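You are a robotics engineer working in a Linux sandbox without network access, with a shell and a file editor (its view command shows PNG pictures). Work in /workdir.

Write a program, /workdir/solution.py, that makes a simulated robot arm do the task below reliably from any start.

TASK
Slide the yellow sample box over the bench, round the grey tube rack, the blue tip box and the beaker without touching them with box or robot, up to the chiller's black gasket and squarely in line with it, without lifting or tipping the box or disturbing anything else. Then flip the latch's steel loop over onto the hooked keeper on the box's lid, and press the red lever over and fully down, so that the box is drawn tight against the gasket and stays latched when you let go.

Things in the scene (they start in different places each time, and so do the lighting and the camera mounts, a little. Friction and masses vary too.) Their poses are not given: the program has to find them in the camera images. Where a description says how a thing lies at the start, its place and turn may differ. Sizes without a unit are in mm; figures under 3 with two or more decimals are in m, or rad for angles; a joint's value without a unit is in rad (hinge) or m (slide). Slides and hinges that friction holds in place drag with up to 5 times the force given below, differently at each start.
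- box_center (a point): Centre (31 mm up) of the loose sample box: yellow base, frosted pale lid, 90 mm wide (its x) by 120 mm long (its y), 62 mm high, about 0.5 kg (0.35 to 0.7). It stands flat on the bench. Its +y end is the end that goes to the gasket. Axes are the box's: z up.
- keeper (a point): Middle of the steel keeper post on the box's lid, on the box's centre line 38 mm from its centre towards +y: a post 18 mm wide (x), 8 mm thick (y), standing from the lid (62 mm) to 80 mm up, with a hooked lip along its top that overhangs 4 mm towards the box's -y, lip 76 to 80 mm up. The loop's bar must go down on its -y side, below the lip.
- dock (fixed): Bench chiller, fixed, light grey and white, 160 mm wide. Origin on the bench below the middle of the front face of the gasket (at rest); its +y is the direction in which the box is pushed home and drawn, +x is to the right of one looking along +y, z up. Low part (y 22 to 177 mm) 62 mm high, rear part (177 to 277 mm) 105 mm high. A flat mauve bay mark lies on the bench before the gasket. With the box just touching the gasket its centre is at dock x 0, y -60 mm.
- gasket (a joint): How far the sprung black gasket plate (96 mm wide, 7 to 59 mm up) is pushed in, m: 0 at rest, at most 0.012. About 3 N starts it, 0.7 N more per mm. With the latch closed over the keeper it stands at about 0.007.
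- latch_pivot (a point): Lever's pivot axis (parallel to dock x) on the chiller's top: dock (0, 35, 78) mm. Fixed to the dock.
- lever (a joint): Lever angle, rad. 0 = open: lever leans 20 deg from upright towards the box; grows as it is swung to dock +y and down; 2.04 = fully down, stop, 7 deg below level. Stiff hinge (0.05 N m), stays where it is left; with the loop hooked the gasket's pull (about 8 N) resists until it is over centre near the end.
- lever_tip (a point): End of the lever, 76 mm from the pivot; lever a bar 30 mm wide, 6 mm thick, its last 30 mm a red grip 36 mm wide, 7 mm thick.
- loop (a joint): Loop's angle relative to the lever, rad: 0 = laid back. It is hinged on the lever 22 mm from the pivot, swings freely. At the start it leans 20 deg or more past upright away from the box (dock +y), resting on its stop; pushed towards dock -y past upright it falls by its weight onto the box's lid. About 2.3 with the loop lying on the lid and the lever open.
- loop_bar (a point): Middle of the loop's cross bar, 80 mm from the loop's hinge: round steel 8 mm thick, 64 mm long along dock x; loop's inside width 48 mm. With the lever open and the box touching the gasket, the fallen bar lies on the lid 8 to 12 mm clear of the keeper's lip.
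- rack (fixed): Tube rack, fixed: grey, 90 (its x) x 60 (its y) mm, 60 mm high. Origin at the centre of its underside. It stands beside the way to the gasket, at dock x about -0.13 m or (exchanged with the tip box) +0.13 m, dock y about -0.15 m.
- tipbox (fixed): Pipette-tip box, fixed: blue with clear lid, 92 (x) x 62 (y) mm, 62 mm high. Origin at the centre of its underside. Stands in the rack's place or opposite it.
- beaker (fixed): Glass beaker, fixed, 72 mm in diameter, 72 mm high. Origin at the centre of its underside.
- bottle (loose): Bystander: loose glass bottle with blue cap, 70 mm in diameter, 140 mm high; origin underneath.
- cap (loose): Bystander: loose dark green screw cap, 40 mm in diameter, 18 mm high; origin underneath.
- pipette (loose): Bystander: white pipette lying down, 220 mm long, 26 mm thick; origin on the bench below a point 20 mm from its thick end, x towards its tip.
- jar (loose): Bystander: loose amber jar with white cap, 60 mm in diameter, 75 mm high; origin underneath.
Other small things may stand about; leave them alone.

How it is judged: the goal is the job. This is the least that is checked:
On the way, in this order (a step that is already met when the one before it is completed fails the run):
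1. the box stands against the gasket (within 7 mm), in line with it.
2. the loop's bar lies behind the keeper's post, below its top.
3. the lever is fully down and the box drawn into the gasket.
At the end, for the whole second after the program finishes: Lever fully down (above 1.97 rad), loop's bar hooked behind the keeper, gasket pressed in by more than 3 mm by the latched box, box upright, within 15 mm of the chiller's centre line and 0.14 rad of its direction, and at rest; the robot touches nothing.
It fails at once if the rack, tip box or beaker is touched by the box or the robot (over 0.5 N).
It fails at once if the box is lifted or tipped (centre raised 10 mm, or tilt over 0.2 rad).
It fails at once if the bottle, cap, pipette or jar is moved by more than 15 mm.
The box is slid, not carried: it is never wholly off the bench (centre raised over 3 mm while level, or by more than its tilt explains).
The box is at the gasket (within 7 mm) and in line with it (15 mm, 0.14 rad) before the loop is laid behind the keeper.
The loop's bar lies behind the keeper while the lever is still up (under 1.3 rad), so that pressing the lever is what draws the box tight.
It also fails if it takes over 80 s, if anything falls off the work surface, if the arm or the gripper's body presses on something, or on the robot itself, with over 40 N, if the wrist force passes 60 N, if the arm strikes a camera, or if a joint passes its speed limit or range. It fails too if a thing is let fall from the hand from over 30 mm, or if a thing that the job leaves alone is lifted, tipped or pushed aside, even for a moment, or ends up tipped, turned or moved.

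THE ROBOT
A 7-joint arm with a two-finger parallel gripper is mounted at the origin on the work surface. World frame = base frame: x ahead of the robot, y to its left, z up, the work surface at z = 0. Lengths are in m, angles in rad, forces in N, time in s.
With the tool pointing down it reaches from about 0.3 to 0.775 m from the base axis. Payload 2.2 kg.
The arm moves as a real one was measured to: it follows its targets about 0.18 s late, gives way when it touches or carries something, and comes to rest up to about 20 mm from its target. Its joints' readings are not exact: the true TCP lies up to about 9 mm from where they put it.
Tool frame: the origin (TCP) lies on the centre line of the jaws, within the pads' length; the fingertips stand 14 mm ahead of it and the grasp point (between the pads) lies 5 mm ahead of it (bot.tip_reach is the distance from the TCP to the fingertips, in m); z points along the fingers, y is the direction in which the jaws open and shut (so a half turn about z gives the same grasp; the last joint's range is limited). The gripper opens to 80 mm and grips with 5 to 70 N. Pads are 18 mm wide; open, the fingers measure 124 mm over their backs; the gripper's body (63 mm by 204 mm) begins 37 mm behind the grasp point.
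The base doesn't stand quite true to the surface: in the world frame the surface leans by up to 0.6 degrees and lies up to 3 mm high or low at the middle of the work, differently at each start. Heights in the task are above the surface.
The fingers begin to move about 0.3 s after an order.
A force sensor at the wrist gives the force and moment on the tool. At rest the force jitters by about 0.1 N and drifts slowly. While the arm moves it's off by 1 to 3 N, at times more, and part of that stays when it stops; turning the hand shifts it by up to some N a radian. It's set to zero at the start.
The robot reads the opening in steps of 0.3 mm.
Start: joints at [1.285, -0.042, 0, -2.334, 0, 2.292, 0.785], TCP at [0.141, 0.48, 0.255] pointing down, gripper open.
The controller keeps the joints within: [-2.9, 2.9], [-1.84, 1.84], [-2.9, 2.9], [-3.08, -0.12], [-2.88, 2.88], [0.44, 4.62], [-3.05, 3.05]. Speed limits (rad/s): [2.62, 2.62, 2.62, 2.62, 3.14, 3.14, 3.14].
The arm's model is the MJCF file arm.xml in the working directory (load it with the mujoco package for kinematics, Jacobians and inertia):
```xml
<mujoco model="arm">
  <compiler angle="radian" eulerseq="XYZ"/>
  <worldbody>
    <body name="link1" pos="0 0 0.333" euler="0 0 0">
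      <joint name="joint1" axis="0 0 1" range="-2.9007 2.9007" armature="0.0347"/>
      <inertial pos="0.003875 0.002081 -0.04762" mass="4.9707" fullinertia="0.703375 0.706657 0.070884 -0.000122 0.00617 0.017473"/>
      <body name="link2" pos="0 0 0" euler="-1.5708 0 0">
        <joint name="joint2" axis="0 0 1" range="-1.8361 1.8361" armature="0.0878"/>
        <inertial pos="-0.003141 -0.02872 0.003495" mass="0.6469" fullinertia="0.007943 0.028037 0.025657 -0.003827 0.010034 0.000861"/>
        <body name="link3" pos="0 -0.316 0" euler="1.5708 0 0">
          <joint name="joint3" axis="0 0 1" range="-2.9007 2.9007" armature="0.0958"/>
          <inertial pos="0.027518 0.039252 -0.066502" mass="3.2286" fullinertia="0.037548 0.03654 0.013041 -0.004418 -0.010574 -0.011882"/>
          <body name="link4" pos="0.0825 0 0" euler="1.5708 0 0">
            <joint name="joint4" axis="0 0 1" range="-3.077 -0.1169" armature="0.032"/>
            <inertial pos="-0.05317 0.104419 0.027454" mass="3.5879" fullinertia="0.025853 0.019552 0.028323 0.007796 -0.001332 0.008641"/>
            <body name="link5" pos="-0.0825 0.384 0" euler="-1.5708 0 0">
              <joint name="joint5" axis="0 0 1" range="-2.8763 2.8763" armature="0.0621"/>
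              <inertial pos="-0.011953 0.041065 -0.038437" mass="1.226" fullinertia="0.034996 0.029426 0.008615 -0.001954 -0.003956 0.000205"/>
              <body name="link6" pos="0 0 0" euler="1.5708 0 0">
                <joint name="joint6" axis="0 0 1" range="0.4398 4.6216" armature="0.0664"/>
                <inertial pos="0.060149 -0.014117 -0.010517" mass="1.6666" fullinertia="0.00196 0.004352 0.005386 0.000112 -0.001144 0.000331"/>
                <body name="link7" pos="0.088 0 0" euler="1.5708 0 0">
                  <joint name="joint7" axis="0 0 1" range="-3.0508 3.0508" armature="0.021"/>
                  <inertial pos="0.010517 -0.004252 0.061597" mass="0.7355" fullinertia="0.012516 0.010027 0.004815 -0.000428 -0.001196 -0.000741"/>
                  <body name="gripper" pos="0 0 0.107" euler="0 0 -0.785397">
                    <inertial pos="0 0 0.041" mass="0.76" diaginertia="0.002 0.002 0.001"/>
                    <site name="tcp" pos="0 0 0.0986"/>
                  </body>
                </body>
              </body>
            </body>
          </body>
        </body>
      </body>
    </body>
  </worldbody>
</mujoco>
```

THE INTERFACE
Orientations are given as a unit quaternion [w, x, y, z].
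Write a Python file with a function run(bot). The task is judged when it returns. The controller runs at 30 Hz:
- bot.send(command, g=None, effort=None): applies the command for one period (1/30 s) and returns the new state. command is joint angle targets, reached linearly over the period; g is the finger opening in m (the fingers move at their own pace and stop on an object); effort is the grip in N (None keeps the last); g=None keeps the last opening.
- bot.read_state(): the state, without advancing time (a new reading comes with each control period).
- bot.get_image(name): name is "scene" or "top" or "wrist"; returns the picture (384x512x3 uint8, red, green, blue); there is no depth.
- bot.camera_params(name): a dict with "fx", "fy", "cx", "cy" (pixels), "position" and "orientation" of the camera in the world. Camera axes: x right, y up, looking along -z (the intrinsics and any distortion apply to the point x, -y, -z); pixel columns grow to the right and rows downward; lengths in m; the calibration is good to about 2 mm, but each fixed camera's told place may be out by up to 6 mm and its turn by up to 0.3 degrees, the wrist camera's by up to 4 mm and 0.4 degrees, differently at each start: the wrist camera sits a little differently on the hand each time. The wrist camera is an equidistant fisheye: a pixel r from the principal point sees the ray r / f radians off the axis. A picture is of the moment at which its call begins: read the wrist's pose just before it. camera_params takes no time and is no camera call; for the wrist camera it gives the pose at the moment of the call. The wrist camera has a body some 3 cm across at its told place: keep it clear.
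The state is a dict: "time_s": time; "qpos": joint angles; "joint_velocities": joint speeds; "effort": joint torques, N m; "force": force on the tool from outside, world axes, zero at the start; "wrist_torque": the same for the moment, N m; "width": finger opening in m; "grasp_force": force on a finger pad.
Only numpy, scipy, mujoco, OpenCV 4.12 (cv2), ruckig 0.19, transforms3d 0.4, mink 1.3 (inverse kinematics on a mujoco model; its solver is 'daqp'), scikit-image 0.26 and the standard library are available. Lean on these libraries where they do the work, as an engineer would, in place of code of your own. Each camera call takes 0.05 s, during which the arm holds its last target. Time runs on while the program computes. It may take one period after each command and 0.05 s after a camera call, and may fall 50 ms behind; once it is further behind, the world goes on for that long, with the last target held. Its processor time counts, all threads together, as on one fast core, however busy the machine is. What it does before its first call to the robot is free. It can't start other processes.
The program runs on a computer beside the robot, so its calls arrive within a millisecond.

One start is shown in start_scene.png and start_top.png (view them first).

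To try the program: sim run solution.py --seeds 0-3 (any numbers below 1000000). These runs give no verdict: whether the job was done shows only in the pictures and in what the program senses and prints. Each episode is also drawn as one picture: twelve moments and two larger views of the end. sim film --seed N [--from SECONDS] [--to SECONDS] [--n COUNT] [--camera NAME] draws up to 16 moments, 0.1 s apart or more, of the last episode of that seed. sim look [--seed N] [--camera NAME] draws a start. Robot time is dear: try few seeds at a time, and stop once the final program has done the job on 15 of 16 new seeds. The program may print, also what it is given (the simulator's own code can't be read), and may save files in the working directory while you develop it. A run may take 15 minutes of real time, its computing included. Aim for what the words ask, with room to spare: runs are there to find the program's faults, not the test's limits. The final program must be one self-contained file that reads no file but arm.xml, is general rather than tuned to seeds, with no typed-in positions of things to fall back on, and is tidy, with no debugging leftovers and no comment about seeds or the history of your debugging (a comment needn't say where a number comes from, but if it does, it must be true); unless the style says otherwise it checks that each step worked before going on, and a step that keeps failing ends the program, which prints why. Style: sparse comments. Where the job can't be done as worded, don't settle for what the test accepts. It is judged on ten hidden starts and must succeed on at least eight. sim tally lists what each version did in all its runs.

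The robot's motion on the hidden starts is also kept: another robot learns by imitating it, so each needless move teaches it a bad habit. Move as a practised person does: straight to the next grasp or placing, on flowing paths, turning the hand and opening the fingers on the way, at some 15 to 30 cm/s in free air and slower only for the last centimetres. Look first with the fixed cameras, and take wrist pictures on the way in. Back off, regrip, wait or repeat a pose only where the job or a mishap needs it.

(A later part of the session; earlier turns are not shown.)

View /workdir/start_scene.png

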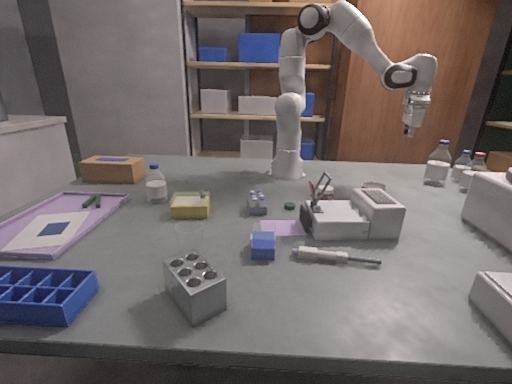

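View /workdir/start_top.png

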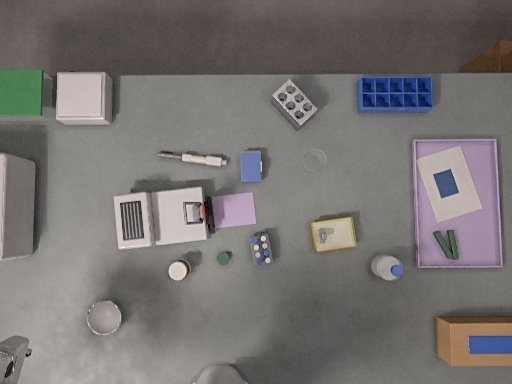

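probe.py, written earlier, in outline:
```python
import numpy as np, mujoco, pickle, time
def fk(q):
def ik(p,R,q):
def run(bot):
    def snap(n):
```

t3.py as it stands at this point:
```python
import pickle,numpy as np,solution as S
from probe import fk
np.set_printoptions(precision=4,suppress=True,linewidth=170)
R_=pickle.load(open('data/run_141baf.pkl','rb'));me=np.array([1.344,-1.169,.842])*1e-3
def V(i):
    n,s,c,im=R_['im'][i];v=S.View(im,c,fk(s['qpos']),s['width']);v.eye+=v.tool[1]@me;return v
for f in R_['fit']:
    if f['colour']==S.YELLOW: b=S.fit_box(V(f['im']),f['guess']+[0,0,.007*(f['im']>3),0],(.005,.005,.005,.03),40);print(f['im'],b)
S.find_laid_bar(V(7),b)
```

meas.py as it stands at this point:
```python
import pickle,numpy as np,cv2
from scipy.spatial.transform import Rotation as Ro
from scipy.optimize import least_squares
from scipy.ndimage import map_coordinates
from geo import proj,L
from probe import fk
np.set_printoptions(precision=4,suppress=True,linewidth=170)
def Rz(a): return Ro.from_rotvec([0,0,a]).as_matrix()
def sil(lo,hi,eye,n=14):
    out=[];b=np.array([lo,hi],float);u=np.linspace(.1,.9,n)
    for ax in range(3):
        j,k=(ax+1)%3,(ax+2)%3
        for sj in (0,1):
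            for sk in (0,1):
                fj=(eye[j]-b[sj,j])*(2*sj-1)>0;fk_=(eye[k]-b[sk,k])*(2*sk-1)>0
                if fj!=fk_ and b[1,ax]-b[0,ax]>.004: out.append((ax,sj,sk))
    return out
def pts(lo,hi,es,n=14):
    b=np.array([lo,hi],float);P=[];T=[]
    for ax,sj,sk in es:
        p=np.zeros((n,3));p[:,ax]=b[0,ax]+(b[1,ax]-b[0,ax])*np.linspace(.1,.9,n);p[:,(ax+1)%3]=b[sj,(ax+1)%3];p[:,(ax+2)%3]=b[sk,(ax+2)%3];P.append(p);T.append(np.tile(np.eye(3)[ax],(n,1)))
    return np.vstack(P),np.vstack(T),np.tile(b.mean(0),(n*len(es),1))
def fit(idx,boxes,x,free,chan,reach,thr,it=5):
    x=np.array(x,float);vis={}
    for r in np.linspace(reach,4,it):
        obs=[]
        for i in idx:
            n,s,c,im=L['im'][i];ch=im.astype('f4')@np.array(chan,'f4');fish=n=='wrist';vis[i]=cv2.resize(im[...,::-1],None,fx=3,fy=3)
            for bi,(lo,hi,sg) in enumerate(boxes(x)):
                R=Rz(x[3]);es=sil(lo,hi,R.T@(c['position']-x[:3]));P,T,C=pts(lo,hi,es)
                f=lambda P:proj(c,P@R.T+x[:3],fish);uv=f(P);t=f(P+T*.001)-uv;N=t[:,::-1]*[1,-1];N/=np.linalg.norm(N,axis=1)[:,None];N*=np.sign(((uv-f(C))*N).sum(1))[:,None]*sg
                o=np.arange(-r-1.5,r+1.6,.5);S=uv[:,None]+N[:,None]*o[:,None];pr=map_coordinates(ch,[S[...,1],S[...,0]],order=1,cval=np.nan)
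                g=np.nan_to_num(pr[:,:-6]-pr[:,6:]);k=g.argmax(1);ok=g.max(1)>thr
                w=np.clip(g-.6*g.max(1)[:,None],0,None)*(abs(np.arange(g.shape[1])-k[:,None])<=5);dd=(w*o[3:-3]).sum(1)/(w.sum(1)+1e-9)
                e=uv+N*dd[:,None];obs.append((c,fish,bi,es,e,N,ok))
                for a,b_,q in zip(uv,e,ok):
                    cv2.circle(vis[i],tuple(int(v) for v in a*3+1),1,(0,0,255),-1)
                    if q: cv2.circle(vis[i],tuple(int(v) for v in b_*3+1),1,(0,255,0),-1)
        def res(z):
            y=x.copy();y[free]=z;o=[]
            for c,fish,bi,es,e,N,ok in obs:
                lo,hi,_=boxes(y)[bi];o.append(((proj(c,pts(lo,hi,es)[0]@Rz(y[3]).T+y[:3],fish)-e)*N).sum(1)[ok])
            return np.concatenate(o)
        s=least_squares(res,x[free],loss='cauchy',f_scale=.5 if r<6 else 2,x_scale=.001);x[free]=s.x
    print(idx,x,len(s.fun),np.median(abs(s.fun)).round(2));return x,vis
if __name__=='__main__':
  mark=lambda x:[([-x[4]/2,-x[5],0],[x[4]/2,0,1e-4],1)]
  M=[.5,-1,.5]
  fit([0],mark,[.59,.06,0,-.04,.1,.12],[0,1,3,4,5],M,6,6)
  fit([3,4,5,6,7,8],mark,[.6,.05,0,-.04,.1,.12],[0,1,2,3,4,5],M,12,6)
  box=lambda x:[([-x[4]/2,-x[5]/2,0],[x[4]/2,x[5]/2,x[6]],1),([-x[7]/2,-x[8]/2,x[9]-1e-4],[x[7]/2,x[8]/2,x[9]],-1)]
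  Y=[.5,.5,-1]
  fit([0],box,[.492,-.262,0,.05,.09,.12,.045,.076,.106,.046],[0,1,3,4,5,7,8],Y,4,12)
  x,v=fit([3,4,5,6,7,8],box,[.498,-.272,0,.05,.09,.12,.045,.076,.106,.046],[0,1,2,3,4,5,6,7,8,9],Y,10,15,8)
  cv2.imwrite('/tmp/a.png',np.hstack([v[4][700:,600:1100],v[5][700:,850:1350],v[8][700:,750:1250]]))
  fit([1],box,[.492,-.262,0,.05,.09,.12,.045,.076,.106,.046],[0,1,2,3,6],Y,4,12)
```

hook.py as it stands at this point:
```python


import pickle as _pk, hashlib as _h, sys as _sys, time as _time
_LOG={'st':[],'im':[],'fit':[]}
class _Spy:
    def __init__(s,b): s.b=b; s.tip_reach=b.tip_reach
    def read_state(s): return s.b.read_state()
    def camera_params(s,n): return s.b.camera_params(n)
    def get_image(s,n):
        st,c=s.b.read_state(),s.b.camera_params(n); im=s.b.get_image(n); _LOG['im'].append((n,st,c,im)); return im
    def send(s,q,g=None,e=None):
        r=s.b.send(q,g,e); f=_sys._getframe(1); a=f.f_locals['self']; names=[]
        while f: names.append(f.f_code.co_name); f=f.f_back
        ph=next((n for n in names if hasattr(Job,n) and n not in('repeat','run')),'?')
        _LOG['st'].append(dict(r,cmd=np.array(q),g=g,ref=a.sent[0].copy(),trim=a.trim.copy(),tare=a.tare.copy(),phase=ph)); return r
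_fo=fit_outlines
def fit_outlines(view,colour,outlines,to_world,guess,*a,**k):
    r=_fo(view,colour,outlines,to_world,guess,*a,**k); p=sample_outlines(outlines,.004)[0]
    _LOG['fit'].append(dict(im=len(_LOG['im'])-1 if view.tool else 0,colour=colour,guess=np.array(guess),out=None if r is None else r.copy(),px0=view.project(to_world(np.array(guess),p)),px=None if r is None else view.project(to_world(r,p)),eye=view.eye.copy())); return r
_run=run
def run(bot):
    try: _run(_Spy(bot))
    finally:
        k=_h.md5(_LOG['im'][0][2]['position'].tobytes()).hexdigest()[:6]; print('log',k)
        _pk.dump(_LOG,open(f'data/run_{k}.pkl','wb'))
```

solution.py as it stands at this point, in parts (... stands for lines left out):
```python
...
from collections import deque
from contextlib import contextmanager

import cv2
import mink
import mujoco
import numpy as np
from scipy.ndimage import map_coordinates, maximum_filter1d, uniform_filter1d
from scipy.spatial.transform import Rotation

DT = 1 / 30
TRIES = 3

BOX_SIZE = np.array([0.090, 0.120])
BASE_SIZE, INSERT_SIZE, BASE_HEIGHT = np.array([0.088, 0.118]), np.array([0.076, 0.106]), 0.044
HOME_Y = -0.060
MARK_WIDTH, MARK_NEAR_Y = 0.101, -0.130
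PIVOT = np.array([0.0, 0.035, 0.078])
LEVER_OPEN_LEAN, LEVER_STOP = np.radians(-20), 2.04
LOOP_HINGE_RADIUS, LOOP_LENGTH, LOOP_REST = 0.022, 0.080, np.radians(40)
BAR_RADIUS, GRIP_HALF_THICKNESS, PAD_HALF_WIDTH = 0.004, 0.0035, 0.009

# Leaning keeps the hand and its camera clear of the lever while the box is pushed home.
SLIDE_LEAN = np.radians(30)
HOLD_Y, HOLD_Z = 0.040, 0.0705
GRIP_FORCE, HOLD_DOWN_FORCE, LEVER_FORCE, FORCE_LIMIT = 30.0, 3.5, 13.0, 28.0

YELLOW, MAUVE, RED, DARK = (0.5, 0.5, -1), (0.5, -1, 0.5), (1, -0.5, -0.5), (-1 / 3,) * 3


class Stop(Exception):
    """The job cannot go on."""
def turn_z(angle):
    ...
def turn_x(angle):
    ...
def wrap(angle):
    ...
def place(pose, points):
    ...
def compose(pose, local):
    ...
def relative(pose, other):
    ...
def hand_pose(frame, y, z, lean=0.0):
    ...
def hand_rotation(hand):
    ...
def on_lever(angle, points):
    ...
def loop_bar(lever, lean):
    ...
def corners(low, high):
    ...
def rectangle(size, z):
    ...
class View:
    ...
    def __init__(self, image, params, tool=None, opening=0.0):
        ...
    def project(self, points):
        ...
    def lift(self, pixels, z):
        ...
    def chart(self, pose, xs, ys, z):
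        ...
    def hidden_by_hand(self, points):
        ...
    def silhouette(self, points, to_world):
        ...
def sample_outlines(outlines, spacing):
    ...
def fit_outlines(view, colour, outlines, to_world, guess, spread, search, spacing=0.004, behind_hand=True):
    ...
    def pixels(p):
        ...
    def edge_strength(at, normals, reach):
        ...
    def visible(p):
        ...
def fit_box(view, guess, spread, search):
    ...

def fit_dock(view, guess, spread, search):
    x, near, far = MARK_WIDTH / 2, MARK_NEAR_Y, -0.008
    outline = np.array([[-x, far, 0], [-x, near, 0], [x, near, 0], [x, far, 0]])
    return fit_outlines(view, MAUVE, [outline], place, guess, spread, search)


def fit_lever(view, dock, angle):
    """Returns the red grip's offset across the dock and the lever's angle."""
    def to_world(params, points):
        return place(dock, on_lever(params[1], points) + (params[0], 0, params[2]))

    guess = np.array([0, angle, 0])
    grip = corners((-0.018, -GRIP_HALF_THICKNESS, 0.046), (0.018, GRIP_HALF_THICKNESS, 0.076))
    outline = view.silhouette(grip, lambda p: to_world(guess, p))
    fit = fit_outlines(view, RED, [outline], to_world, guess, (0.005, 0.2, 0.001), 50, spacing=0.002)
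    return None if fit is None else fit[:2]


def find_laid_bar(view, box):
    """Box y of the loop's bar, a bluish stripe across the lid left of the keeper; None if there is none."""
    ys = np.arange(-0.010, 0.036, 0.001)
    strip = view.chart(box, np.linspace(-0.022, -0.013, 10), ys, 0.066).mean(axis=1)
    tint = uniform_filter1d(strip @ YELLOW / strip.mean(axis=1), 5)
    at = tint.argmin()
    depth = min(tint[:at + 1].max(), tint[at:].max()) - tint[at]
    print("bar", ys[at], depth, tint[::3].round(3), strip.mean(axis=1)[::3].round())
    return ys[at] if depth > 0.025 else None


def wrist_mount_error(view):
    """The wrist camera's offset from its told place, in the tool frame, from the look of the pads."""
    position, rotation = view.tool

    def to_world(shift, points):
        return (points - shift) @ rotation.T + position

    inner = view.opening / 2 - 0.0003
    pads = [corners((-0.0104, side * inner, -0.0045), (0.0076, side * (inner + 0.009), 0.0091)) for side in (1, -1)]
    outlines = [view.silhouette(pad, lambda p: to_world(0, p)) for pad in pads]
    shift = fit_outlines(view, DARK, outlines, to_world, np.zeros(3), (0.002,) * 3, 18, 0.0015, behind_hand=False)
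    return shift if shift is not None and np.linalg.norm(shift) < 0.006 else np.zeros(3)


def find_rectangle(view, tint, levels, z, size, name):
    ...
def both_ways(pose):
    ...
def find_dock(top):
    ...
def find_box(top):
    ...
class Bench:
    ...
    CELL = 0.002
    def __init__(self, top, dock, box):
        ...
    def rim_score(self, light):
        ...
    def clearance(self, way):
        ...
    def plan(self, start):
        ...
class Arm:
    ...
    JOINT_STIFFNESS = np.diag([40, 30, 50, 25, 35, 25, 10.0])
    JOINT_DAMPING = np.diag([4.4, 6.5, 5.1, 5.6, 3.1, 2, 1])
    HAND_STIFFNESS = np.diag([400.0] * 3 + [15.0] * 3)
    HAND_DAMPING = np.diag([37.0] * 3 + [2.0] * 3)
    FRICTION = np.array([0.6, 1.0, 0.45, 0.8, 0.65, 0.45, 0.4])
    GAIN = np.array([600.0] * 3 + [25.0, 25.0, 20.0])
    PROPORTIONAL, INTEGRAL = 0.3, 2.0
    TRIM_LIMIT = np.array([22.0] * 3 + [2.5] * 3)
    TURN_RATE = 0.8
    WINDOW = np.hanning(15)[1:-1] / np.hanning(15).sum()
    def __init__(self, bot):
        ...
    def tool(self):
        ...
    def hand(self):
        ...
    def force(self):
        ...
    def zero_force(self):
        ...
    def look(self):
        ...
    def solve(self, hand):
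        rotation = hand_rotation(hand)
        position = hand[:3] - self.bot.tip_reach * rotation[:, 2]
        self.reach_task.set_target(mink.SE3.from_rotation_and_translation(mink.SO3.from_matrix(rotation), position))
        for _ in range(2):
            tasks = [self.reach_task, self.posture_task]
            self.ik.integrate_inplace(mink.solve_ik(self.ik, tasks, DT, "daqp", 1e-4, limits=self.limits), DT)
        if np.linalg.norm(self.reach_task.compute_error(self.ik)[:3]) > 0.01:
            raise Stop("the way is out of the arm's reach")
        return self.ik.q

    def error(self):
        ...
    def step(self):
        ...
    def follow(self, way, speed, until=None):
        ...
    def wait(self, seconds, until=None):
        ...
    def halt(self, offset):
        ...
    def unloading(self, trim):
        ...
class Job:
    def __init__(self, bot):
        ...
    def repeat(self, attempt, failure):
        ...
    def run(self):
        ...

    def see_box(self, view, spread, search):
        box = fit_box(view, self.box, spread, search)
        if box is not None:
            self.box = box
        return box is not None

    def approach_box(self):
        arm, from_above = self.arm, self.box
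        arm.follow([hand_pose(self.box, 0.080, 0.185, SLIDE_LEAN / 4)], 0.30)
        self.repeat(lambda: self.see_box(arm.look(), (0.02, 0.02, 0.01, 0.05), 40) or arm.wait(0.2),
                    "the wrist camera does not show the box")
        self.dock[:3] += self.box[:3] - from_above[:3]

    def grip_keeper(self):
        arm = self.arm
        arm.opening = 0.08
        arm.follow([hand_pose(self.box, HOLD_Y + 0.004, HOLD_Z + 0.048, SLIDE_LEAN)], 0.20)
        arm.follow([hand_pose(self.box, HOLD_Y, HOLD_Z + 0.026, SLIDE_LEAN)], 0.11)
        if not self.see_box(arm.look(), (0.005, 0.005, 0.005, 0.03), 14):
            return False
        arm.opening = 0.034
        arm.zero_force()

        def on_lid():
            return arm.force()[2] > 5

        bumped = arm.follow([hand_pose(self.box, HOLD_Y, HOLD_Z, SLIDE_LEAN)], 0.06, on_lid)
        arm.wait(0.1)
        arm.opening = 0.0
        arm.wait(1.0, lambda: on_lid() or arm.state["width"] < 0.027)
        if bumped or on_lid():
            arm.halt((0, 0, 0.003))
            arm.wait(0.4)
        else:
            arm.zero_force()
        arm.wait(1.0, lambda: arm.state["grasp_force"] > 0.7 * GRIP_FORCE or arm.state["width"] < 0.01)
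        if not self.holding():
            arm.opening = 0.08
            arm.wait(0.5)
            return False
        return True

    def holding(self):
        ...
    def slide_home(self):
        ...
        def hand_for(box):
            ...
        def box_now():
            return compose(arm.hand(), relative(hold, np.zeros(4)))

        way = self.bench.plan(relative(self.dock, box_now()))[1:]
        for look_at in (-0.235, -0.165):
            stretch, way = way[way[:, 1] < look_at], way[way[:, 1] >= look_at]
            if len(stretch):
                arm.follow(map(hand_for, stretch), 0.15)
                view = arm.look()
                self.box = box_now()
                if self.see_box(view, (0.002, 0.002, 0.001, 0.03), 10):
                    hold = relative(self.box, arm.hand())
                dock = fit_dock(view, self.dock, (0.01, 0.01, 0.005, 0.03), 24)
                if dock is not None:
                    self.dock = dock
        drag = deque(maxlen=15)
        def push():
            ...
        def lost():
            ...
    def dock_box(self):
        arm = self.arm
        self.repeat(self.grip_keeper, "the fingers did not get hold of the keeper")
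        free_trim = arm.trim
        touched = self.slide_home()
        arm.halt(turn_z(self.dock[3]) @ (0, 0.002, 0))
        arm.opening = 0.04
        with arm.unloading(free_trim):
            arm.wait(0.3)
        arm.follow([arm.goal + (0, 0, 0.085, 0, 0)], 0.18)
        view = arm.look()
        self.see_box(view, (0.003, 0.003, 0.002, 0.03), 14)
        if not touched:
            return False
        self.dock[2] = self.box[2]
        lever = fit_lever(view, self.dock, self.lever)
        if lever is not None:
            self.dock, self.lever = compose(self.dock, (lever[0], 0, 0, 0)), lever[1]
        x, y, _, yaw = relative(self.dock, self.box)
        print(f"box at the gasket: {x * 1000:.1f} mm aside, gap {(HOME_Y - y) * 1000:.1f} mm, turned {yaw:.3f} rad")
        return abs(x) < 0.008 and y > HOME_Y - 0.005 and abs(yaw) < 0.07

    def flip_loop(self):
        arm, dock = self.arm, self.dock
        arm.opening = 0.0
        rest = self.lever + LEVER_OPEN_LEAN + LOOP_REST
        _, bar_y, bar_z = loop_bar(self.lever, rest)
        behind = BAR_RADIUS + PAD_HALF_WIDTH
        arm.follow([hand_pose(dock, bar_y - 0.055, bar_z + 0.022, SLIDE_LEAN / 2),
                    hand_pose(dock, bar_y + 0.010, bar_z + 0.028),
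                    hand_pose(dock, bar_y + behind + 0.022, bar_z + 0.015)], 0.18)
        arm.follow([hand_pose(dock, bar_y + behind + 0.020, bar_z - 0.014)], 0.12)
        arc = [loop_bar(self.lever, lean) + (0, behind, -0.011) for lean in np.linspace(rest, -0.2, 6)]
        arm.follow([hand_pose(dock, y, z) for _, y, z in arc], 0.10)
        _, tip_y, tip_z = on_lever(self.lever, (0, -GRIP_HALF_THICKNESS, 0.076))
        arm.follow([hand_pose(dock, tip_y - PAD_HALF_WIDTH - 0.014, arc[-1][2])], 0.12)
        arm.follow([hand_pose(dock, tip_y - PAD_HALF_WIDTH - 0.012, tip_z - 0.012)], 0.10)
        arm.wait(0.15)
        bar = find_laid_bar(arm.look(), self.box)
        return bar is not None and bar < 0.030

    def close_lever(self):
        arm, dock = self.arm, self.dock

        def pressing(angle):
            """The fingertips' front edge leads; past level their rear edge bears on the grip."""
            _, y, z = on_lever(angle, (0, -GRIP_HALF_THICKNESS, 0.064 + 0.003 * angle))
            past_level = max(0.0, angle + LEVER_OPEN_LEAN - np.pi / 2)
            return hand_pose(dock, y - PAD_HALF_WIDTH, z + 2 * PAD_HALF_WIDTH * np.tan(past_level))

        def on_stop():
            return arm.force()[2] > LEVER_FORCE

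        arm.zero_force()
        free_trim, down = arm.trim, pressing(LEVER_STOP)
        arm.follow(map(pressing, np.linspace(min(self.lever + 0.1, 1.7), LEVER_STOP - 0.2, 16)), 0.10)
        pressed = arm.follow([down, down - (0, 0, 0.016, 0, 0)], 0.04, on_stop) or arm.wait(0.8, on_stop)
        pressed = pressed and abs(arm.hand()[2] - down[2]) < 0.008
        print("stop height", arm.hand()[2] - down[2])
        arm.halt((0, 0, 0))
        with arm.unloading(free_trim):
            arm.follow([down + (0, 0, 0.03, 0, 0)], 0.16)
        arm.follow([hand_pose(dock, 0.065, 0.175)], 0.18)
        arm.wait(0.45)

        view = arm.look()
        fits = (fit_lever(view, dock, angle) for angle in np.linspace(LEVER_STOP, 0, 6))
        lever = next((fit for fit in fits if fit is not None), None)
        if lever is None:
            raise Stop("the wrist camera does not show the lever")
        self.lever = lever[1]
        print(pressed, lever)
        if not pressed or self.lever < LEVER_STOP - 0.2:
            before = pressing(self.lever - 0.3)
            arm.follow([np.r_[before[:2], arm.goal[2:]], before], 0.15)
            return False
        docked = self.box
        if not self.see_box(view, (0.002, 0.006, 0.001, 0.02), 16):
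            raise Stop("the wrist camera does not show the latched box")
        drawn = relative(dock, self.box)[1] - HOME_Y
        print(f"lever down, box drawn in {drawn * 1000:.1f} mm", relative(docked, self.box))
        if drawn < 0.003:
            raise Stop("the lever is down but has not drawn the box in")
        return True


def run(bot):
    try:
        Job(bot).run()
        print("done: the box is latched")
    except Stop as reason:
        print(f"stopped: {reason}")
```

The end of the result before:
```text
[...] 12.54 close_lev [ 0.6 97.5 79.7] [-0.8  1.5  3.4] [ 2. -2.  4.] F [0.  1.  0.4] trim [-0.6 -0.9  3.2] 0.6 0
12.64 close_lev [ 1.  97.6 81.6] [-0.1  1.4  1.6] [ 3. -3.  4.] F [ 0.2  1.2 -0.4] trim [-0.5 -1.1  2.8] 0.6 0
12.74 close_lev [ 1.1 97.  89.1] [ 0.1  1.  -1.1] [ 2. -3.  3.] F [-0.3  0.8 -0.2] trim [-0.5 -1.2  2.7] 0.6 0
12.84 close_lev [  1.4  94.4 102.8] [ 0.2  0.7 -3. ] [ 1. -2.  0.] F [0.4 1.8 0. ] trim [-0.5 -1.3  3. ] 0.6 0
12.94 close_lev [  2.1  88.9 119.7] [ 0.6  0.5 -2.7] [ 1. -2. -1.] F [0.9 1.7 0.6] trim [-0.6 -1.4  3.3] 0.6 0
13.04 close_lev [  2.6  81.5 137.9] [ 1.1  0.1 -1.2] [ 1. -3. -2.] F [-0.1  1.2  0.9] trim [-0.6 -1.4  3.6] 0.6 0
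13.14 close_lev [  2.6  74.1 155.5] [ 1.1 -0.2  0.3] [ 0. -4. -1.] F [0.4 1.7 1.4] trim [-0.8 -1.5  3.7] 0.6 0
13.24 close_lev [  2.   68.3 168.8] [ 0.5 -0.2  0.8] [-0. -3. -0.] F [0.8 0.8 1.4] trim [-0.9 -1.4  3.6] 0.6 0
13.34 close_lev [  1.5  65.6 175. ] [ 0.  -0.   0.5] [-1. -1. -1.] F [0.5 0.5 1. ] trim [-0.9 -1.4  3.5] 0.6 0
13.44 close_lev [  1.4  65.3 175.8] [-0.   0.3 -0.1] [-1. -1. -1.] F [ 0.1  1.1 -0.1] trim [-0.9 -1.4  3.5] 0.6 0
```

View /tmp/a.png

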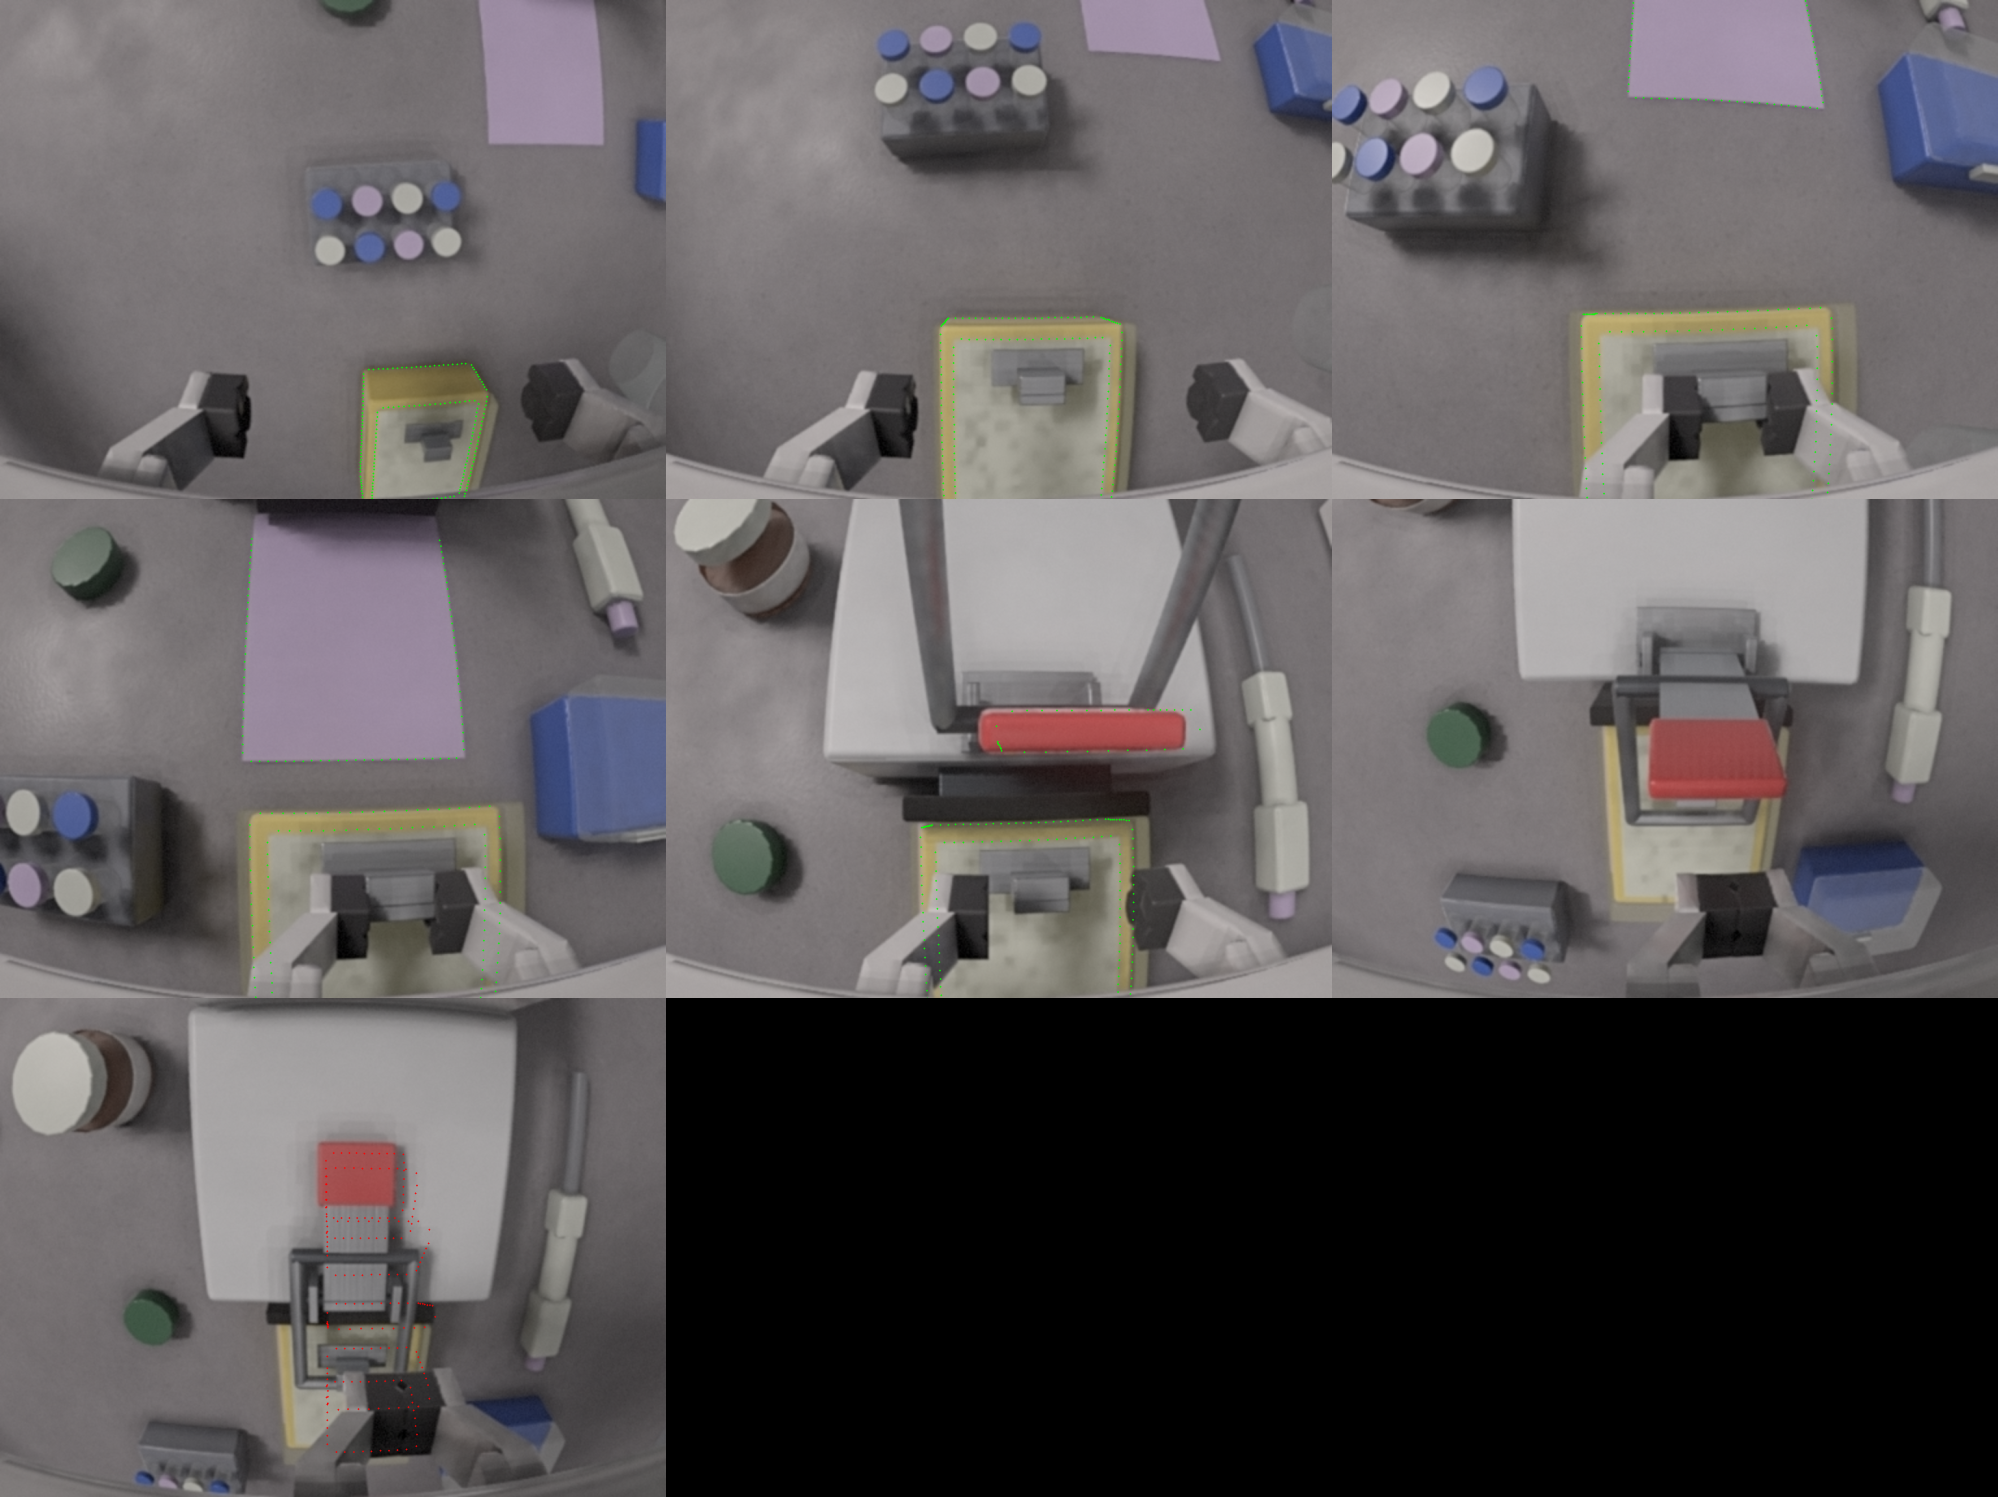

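```bash
cd /workdir; python - <<'E'
s=open('solution.py').read()
def rep(a,b):
    global s
    assert s.count(a)==1,(s.count(a),a); s=s.replace(a,b)
a=s.index("def fit_lever(");b=s.index("def find_laid_bar")
s=s[:a]+'''def fit_lever(view, dock, slack):
    """The dock's pose, free to shift by about slack, and the lever's angle that explain the red grip's extent."""
    red, green, blue = view.image.transpose(2, 0, 1)
    redness = (red - np.maximum(green, blue)) / (red + 10)
    _, _, patches, _ = cv2.connectedComponentsWithStats(np.uint8(redness > 0.25))
    grip = corners((-0.018, -GRIP_HALF_THICKNESS, 0.046), (0.018, GRIP_HALF_THICKNESS, 0.076))

    def misfit(params, extent):
        pixels = view.project(place(dock, on_lever(params[3], grip) + params[:3]))
        return np.r_[(np.r_[pixels.min(axis=0), pixels.max(axis=0)] - extent) / 1.5, params[:3] / slack]

    starts = [(np.array([0, 0, 0, angle]), np.array([u, v, u + width, v + height]) - 0.5)
              for u, v, width, height, area in patches[1:] if area > 400 for angle in np.linspace(0, LEVER_STOP, 12)]
    if not starts:
        return None
    guess, extent = min(starts, key=lambda start: np.linalg.norm(misfit(*start)))
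    fit = least_squares(misfit, guess, args=(extent,), x_scale=(0.003, 0.003, 0.003, 0.05), max_nfev=10)
    print("lever", fit.x.round(4), fit.fun.round(1))
    return (compose(dock, np.r_[fit.x[:3], 0]), fit.x[3]) if np.linalg.norm(fit.fun) < 7 else None


'''+s[b:]
rep("from scipy.spatial","from scipy.optimize import least_squares\nfrom scipy.spatial")
open('solution.py','w').write(s)
E
cat > t3.py <<'E'
import pickle,numpy as np,solution as S,time,cv2
from probe import fk
np.set_printoptions(precision=4,suppress=True,linewidth=170)
R_=pickle.load(open('data/run_253bff.pkl','rb'));me=R_['fit'][0]['out']
def V(i):
    n,s,c,im=R_['im'][i];v=S.View(im,c,fk(s['qpos']),s['width']);v.eye+=v.tool[1]@me;return v
d=[f['out'] for f in R_['fit'] if f['colour']==S.MAUVE][-1];b=[f['out'] for f in R_['fit'] if f['colour']==S.YELLOW][-1];d[2]=b[2]
print(S.relative(d,b))
for i in (6,7,8):
    v=V(i);t=time.time();r=S.fit_lever(v,d,np.array((.005,.002,.002) if i==6 else (.005,.005,.002)));print(i,r,time.time()-t);bb=S.fit_box(v,b,(.004,.008,.001,.02),20);print('  box',bb,None if bb is None else (S.relative(d,bb),S.relative(r[0],bb)))
    R,G,B=v.image.transpose(2,0,1);x=(R-np.maximum(G,B))/(R+10);print('  redness',np.percentile(x[x>.25],[10,50,90]),np.percentile(x[:150,:150],[99,99.9]))
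def ray(v,uv):
    d=(np.array(uv)-v.centre)/v.focal;t=np.linalg.norm(d);return v.axes@np.r_[d/t*np.sin(t),np.cos(t)]
for pts in ([(2,446,195),(3,1024-666,37),(4,1486-1332,88),(5,74,816-499)],[(2,446,242),(3,1029-666,80),(4,1472-1332,152),(5,74,892-499)]):
    A=0;y=0
    for i,u,w in pts:
        v=V(i);r=ray(v,(u/1.3,w/1.3));P=np.eye(3)-np.outer(r,r);A=A+P;y=y+P@v.eye
    print('tube cap',S.relative(d,np.r_[np.linalg.solve(A,y),0]))
E
python t3.py
```

```text
[-0.0014 -0.0605  0.      0.0066]
lever [-0.0028 -0.0003 -0.001   0.1153] [-0.  -0.5  0.1  0.4 -0.6 -0.2 -0.5]
6 (array([0.5754, 0.2194, 0.0006, 0.0731]), np.float64(0.1152833391896008)) 0.0072019100189208984
  box [0.5813 0.1595 0.0018 0.0795] (array([-0.0014, -0.0605,  0.0001,  0.0064]), array([ 0.0014, -0.0602,  0.0011,  0.0064]))
  redness [0.2979 0.5053 0.5193] [0.2143 0.2443]
lever [-0.002   0.0029  0.      0.1036] [ 0.   0.2  0.  -0.1 -0.4  0.6  0. ]
7 (array([0.576 , 0.2227, 0.0017, 0.0731]), np.float64(0.10363898648086038)) 0.0032515525817871094
  box [0.5837 0.1513 0.0027 0.0707] (array([ 0.0005, -0.0689,  0.001 , -0.0024]), array([ 0.0025, -0.0718,  0.001 , -0.0024]))
  redness [0.4148 0.4744 0.5294] [0.0965 0.1493]
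lever [-0.0027  0.0053 -0.0001  2.0435] [ 0.2  0.  -0.1  0.2 -0.5  1.1 -0.1]
8 (array([0.5752, 0.2251, 0.0015, 0.0731]), np.float64(2.04351869057642)) 0.0032660961151123047
  box [0.583  0.1381 0.002  0.0771] (array([-0.0012, -0.082 ,  0.0003,  0.004 ]), array([ 0.0014, -0.0873,  0.0005,  0.004 ]))
  redness [0.3701 0.4713 0.4971] [0.1912 0.2097]
tube cap [-0.0959 -0.1575  0.0587 -0.0731]
tube cap [-0.0961 -0.1835  0.0605 -0.0731]
```

```bash
cd /workdir; python - <<'E'
s=open('solution.py').read()
def rep(a,b):
    global s
    assert s.count(a)==1,(s.count(a),a); s=s.replace(a,b)
rep("redness > 0.25","redness > 0.28")
a=s.index("def find_laid_bar");b=s.index("def wrist_mount_error")
s=s[:a]+'''def loop_is_laid(view, box):
    """Whether the pale lid gives way to the steel bar behind the keeper, where the lever does not hide it."""
    strip = view.chart(box, np.linspace(-0.029, -0.018, 12), np.arange(-0.006, 0.036, 0.001), 0.066).mean(axis=1)
    tint = uniform_filter1d(strip @ YELLOW / strip.mean(axis=1), 4)
    print("bar", (tint[:-7] - tint[7:]).max().round(3), (tint[:-7] - tint[7:]).argmax() - 2.5)
    return (tint[:-7] - tint[7:]).max() > 0.022


def gasket_travel(view, dock):
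    """How far the gasket is pushed in, from the dark strip between its front edge and the chiller's."""
    xs, ys = np.r_[np.linspace(-0.041, -0.036, 6), np.linspace(0.036, 0.041, 6)], np.arange(-0.012, 0.034, 0.0005)
    gasket, chiller = (np.gradient(uniform_filter1d(view.chart(dock, xs, ys, z).mean(axis=(1, 2)), 3))
                       for z in (0.059, 0.062))
    return CHILLER_FRONT_Y - (ys[chiller.argmax()] - ys[gasket.argmin()])


'''+s[b:]
rep("HOME_Y = -0.060\n","HOME_Y, CHILLER_FRONT_Y = -0.060, 0.022\n")
a=s.index("    def approach_box");b=s.index("    def grip_keeper")
s=s[:a]+'''    def see_dock(self, view):
        dock = fit_dock(view, self.dock, (0.01, 0.01, 0.005, 0.03), 24)
        if dock is not None:
            self.dock = dock

    def see_lever(self, view, slack):
        fit = fit_lever(view, self.dock, np.array(slack))
        if fit is not None:
            self.dock, self.lever = fit
        return fit is not None

    def approach_box(self):
        arm, from_above = self.arm, self.box

        def sight():
            view = arm.look()
            if not self.see_box(view, (0.02, 0.02, 0.01, 0.05), 44):
                arm.wait(0.2)
                return False
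            self.dock[:3] += self.box[:3] - from_above[:3]
            self.see_dock(view)
            return True

        arm.follow([hand_pose(self.box, 0.080, 0.185, SLIDE_LEAN / 4)], 0.30)
        self.repeat(sight, "the wrist camera does not show the box")

'''+s[b:]
rep('''                dock = fit_dock(view, self.dock, (0.01, 0.01, 0.005, 0.03), 24)
                if dock is not None:
                    self.dock = dock
''','''                self.see_dock(view)
''')
rep('''        lever = fit_lever(view, self.dock, self.lever)
        if lever is not None:
            self.dock, self.lever = compose(self.dock, (lever[0], 0, 0, 0)), lever[1]
''','''        self.see_lever(view, (0.005, 0.001, 0.001))
''')
rep('''        bar = find_laid_bar(arm.look(), self.box)
        return bar is not None and bar < 0.030
''','''        for _ in range(2):
            view = arm.look()
            if loop_is_laid(view, self.box):
                self.see_lever(view, (0.004, 0.004, 0.001))
                return True
            arm.wait(0.3)
        return False
''')
rep('''        def on_stop():
            return arm.force()[2] > LEVER_FORCE
''','''        loads = deque([0.0], maxlen=3)

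        def on_stop():
            loads.append(arm.force()[2])
            return min(loads) > LEVER_FORCE
''')
rep("30.0, 3.5, 13.0, 28.0","30.0, 3.5, 9.0, 30.0")
a=s.index("        fits = (fit_lever");b=s.index("def run(bot)")
s=s[:a]+'''        if not self.see_lever(view, (0.004, 0.005, 0.002)):
            raise Stop("the wrist camera does not show the lever")
        if not pressed or self.lever < LEVER_STOP - 0.25:
            before = pressing(self.lever - 0.3)
            arm.follow([np.r_[before[:2], arm.goal[2:]], before], 0.15)
            return False
        travel = gasket_travel(view, self.dock)
        print(f"lever down, gasket pressed in {travel * 1000:.1f} mm")
        if travel < 0.003:
            raise Stop("the lever is down but has not drawn the box into the gasket")
        return True


'''+s[b:]
open('solution.py','w').write(s)
E
cat > t3.py <<'E'
import pickle,numpy as np,solution as S,time,cv2,sys
from probe import fk
np.set_printoptions(precision=4,suppress=True,linewidth=170)
for k in sys.argv[1:]:
  R_=pickle.load(open(f'data/run_{k}.pkl','rb'));me=R_['fit'][0]['out']
  def V(i):
    n,s,c,im=R_['im'][i];v=S.View(im,c,fk(s['qpos']),s['width']);v.eye+=v.tool[1]@me;return v
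  d=[f['out'] for f in R_['fit'] if f['colour']==S.MAUVE][-1];b=[f['out'] for f in R_['fit'] if f['colour']==S.YELLOW][-1]
  if k=='141baf': b[2]+=.007
  d[2]=b[2];print(k,S.fit_dock(V(2),d+[.008,.005,0,.03],(0.01, 0.01, 0.005, 0.03),24)-d)
  for i in range(6,len(R_['im'])):
    v=V(i);d=S.fit_lever(v,d,np.array((.005,.001,.001) if i==6 else (.004,.004,.001)))[0];print(i,S.loop_is_laid(v,b),S.gasket_travel(v,d))
E
python t3.py 141baf 253bff
```

```text
141baf [ 0.0018 -0.0033  0.0049 -0.0016]
lever [-0.0034 -0.0001 -0.0006  0.0834] [-0.2 -0.9  0.2  0.7 -0.7 -0.1 -0.6]
bar 0.02 13.5
6 False -0.0005000000000000213
lever [ 0.0016  0.0018 -0.0003  0.0646] [-0.4  0.1  0.3  0.1  0.4  0.5 -0.3]
bar 0.062 15.5
7 True -0.0010000000000000217
253bff [ 0.0034 -0.001   0.0061  0.0003]
lever [-0.0029 -0.     -0.0007  0.1123] [-0.2 -1.   0.3  0.6 -0.6 -0.  -0.7]
bar 0.061 11.5
6 True -0.0005000000000000213
lever [0.0008 0.001  0.     0.1338] [ 0.   0.1 -0.  -0.1  0.2  0.2  0. ]
bar 0.075 16.5
7 True -0.002500000000000023
lever [-0.0002  0.0041 -0.      2.0649] [ 0.1  0.2 -0.1  0.  -0.   1.  -0. ]
bar 0.072 31.5
8 True 0.0059999999999999845
```

```bash
cd /workdir; cat solution.py hook.py > dev.py; sim run dev.py --seeds 2-4
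```

```text
seed 2: ran (15.18 s, 0.13 s of it while the program computed)
  peaks (forces smoothed over 0.04 s; joint_speed as a share of its limit): {'wrist_N': 14.0, 'joint_speed': 0.37}
  printed:
    lever [-0.0059 -0.0016 -0.0012  0.1179] [-0.2 -2.2  0.4  0.9 -1.2 -1.6 -1.2]
    box at the gasket: 5.2 mm aside, gap -1.4 mm, turned -0.003 rad
    bar 0.066 16.5
    lever [8.000e-04 2.900e-03 1.000e-04 1.067e-01] [ 0.   0.4 -0.  -0.3  0.2  0.7  0.1]
    stop height 0.0033907066384437218
    lever [ 3.0000e-04  2.4000e-03 -1.0000e-04  2.0529e+00] [ 0.2 -0.1 -0.2  0.2  0.1  0.5 -0. ]
    lever down, gasket pressed in 6.0 mm
    done: the box is latched
    log 33b2a2
seed 3: ran (16.39 s, 0.14 s of it while the program computed)
  peaks (forces smoothed over 0.04 s; joint_speed as a share of its limit): {'wrist_N': 7.24, 'joint_speed': 0.33}
  printed:
    the box did not get home to the gasket
    the box did not get home to the gasket
    the box did not get home to the gasket
    stopped: the box did not get home to the gasket, 3 times
    log 9cae75
seed 4: ran (15.92 s, 0.13 s of it while the program computed)
  peaks (forces smoothed over 0.04 s; joint_speed as a share of its limit): {'wrist_N': 8.29, 'joint_speed': 0.44}
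  printed:
    the box did not get home to the gasket
    the box did not get home to the gasket
    the box did not get home to the gasket
    stopped: the box did not get home to the gasket, 3 times
    log 101081
seed 2 drawn, picture: /workdir/pics/film_18_2.png
seed 3 drawn, picture: /workdir/pics/film_18_3.png
seed 4 drawn, picture: /workdir/pics/film_18_4.png
3 run
```

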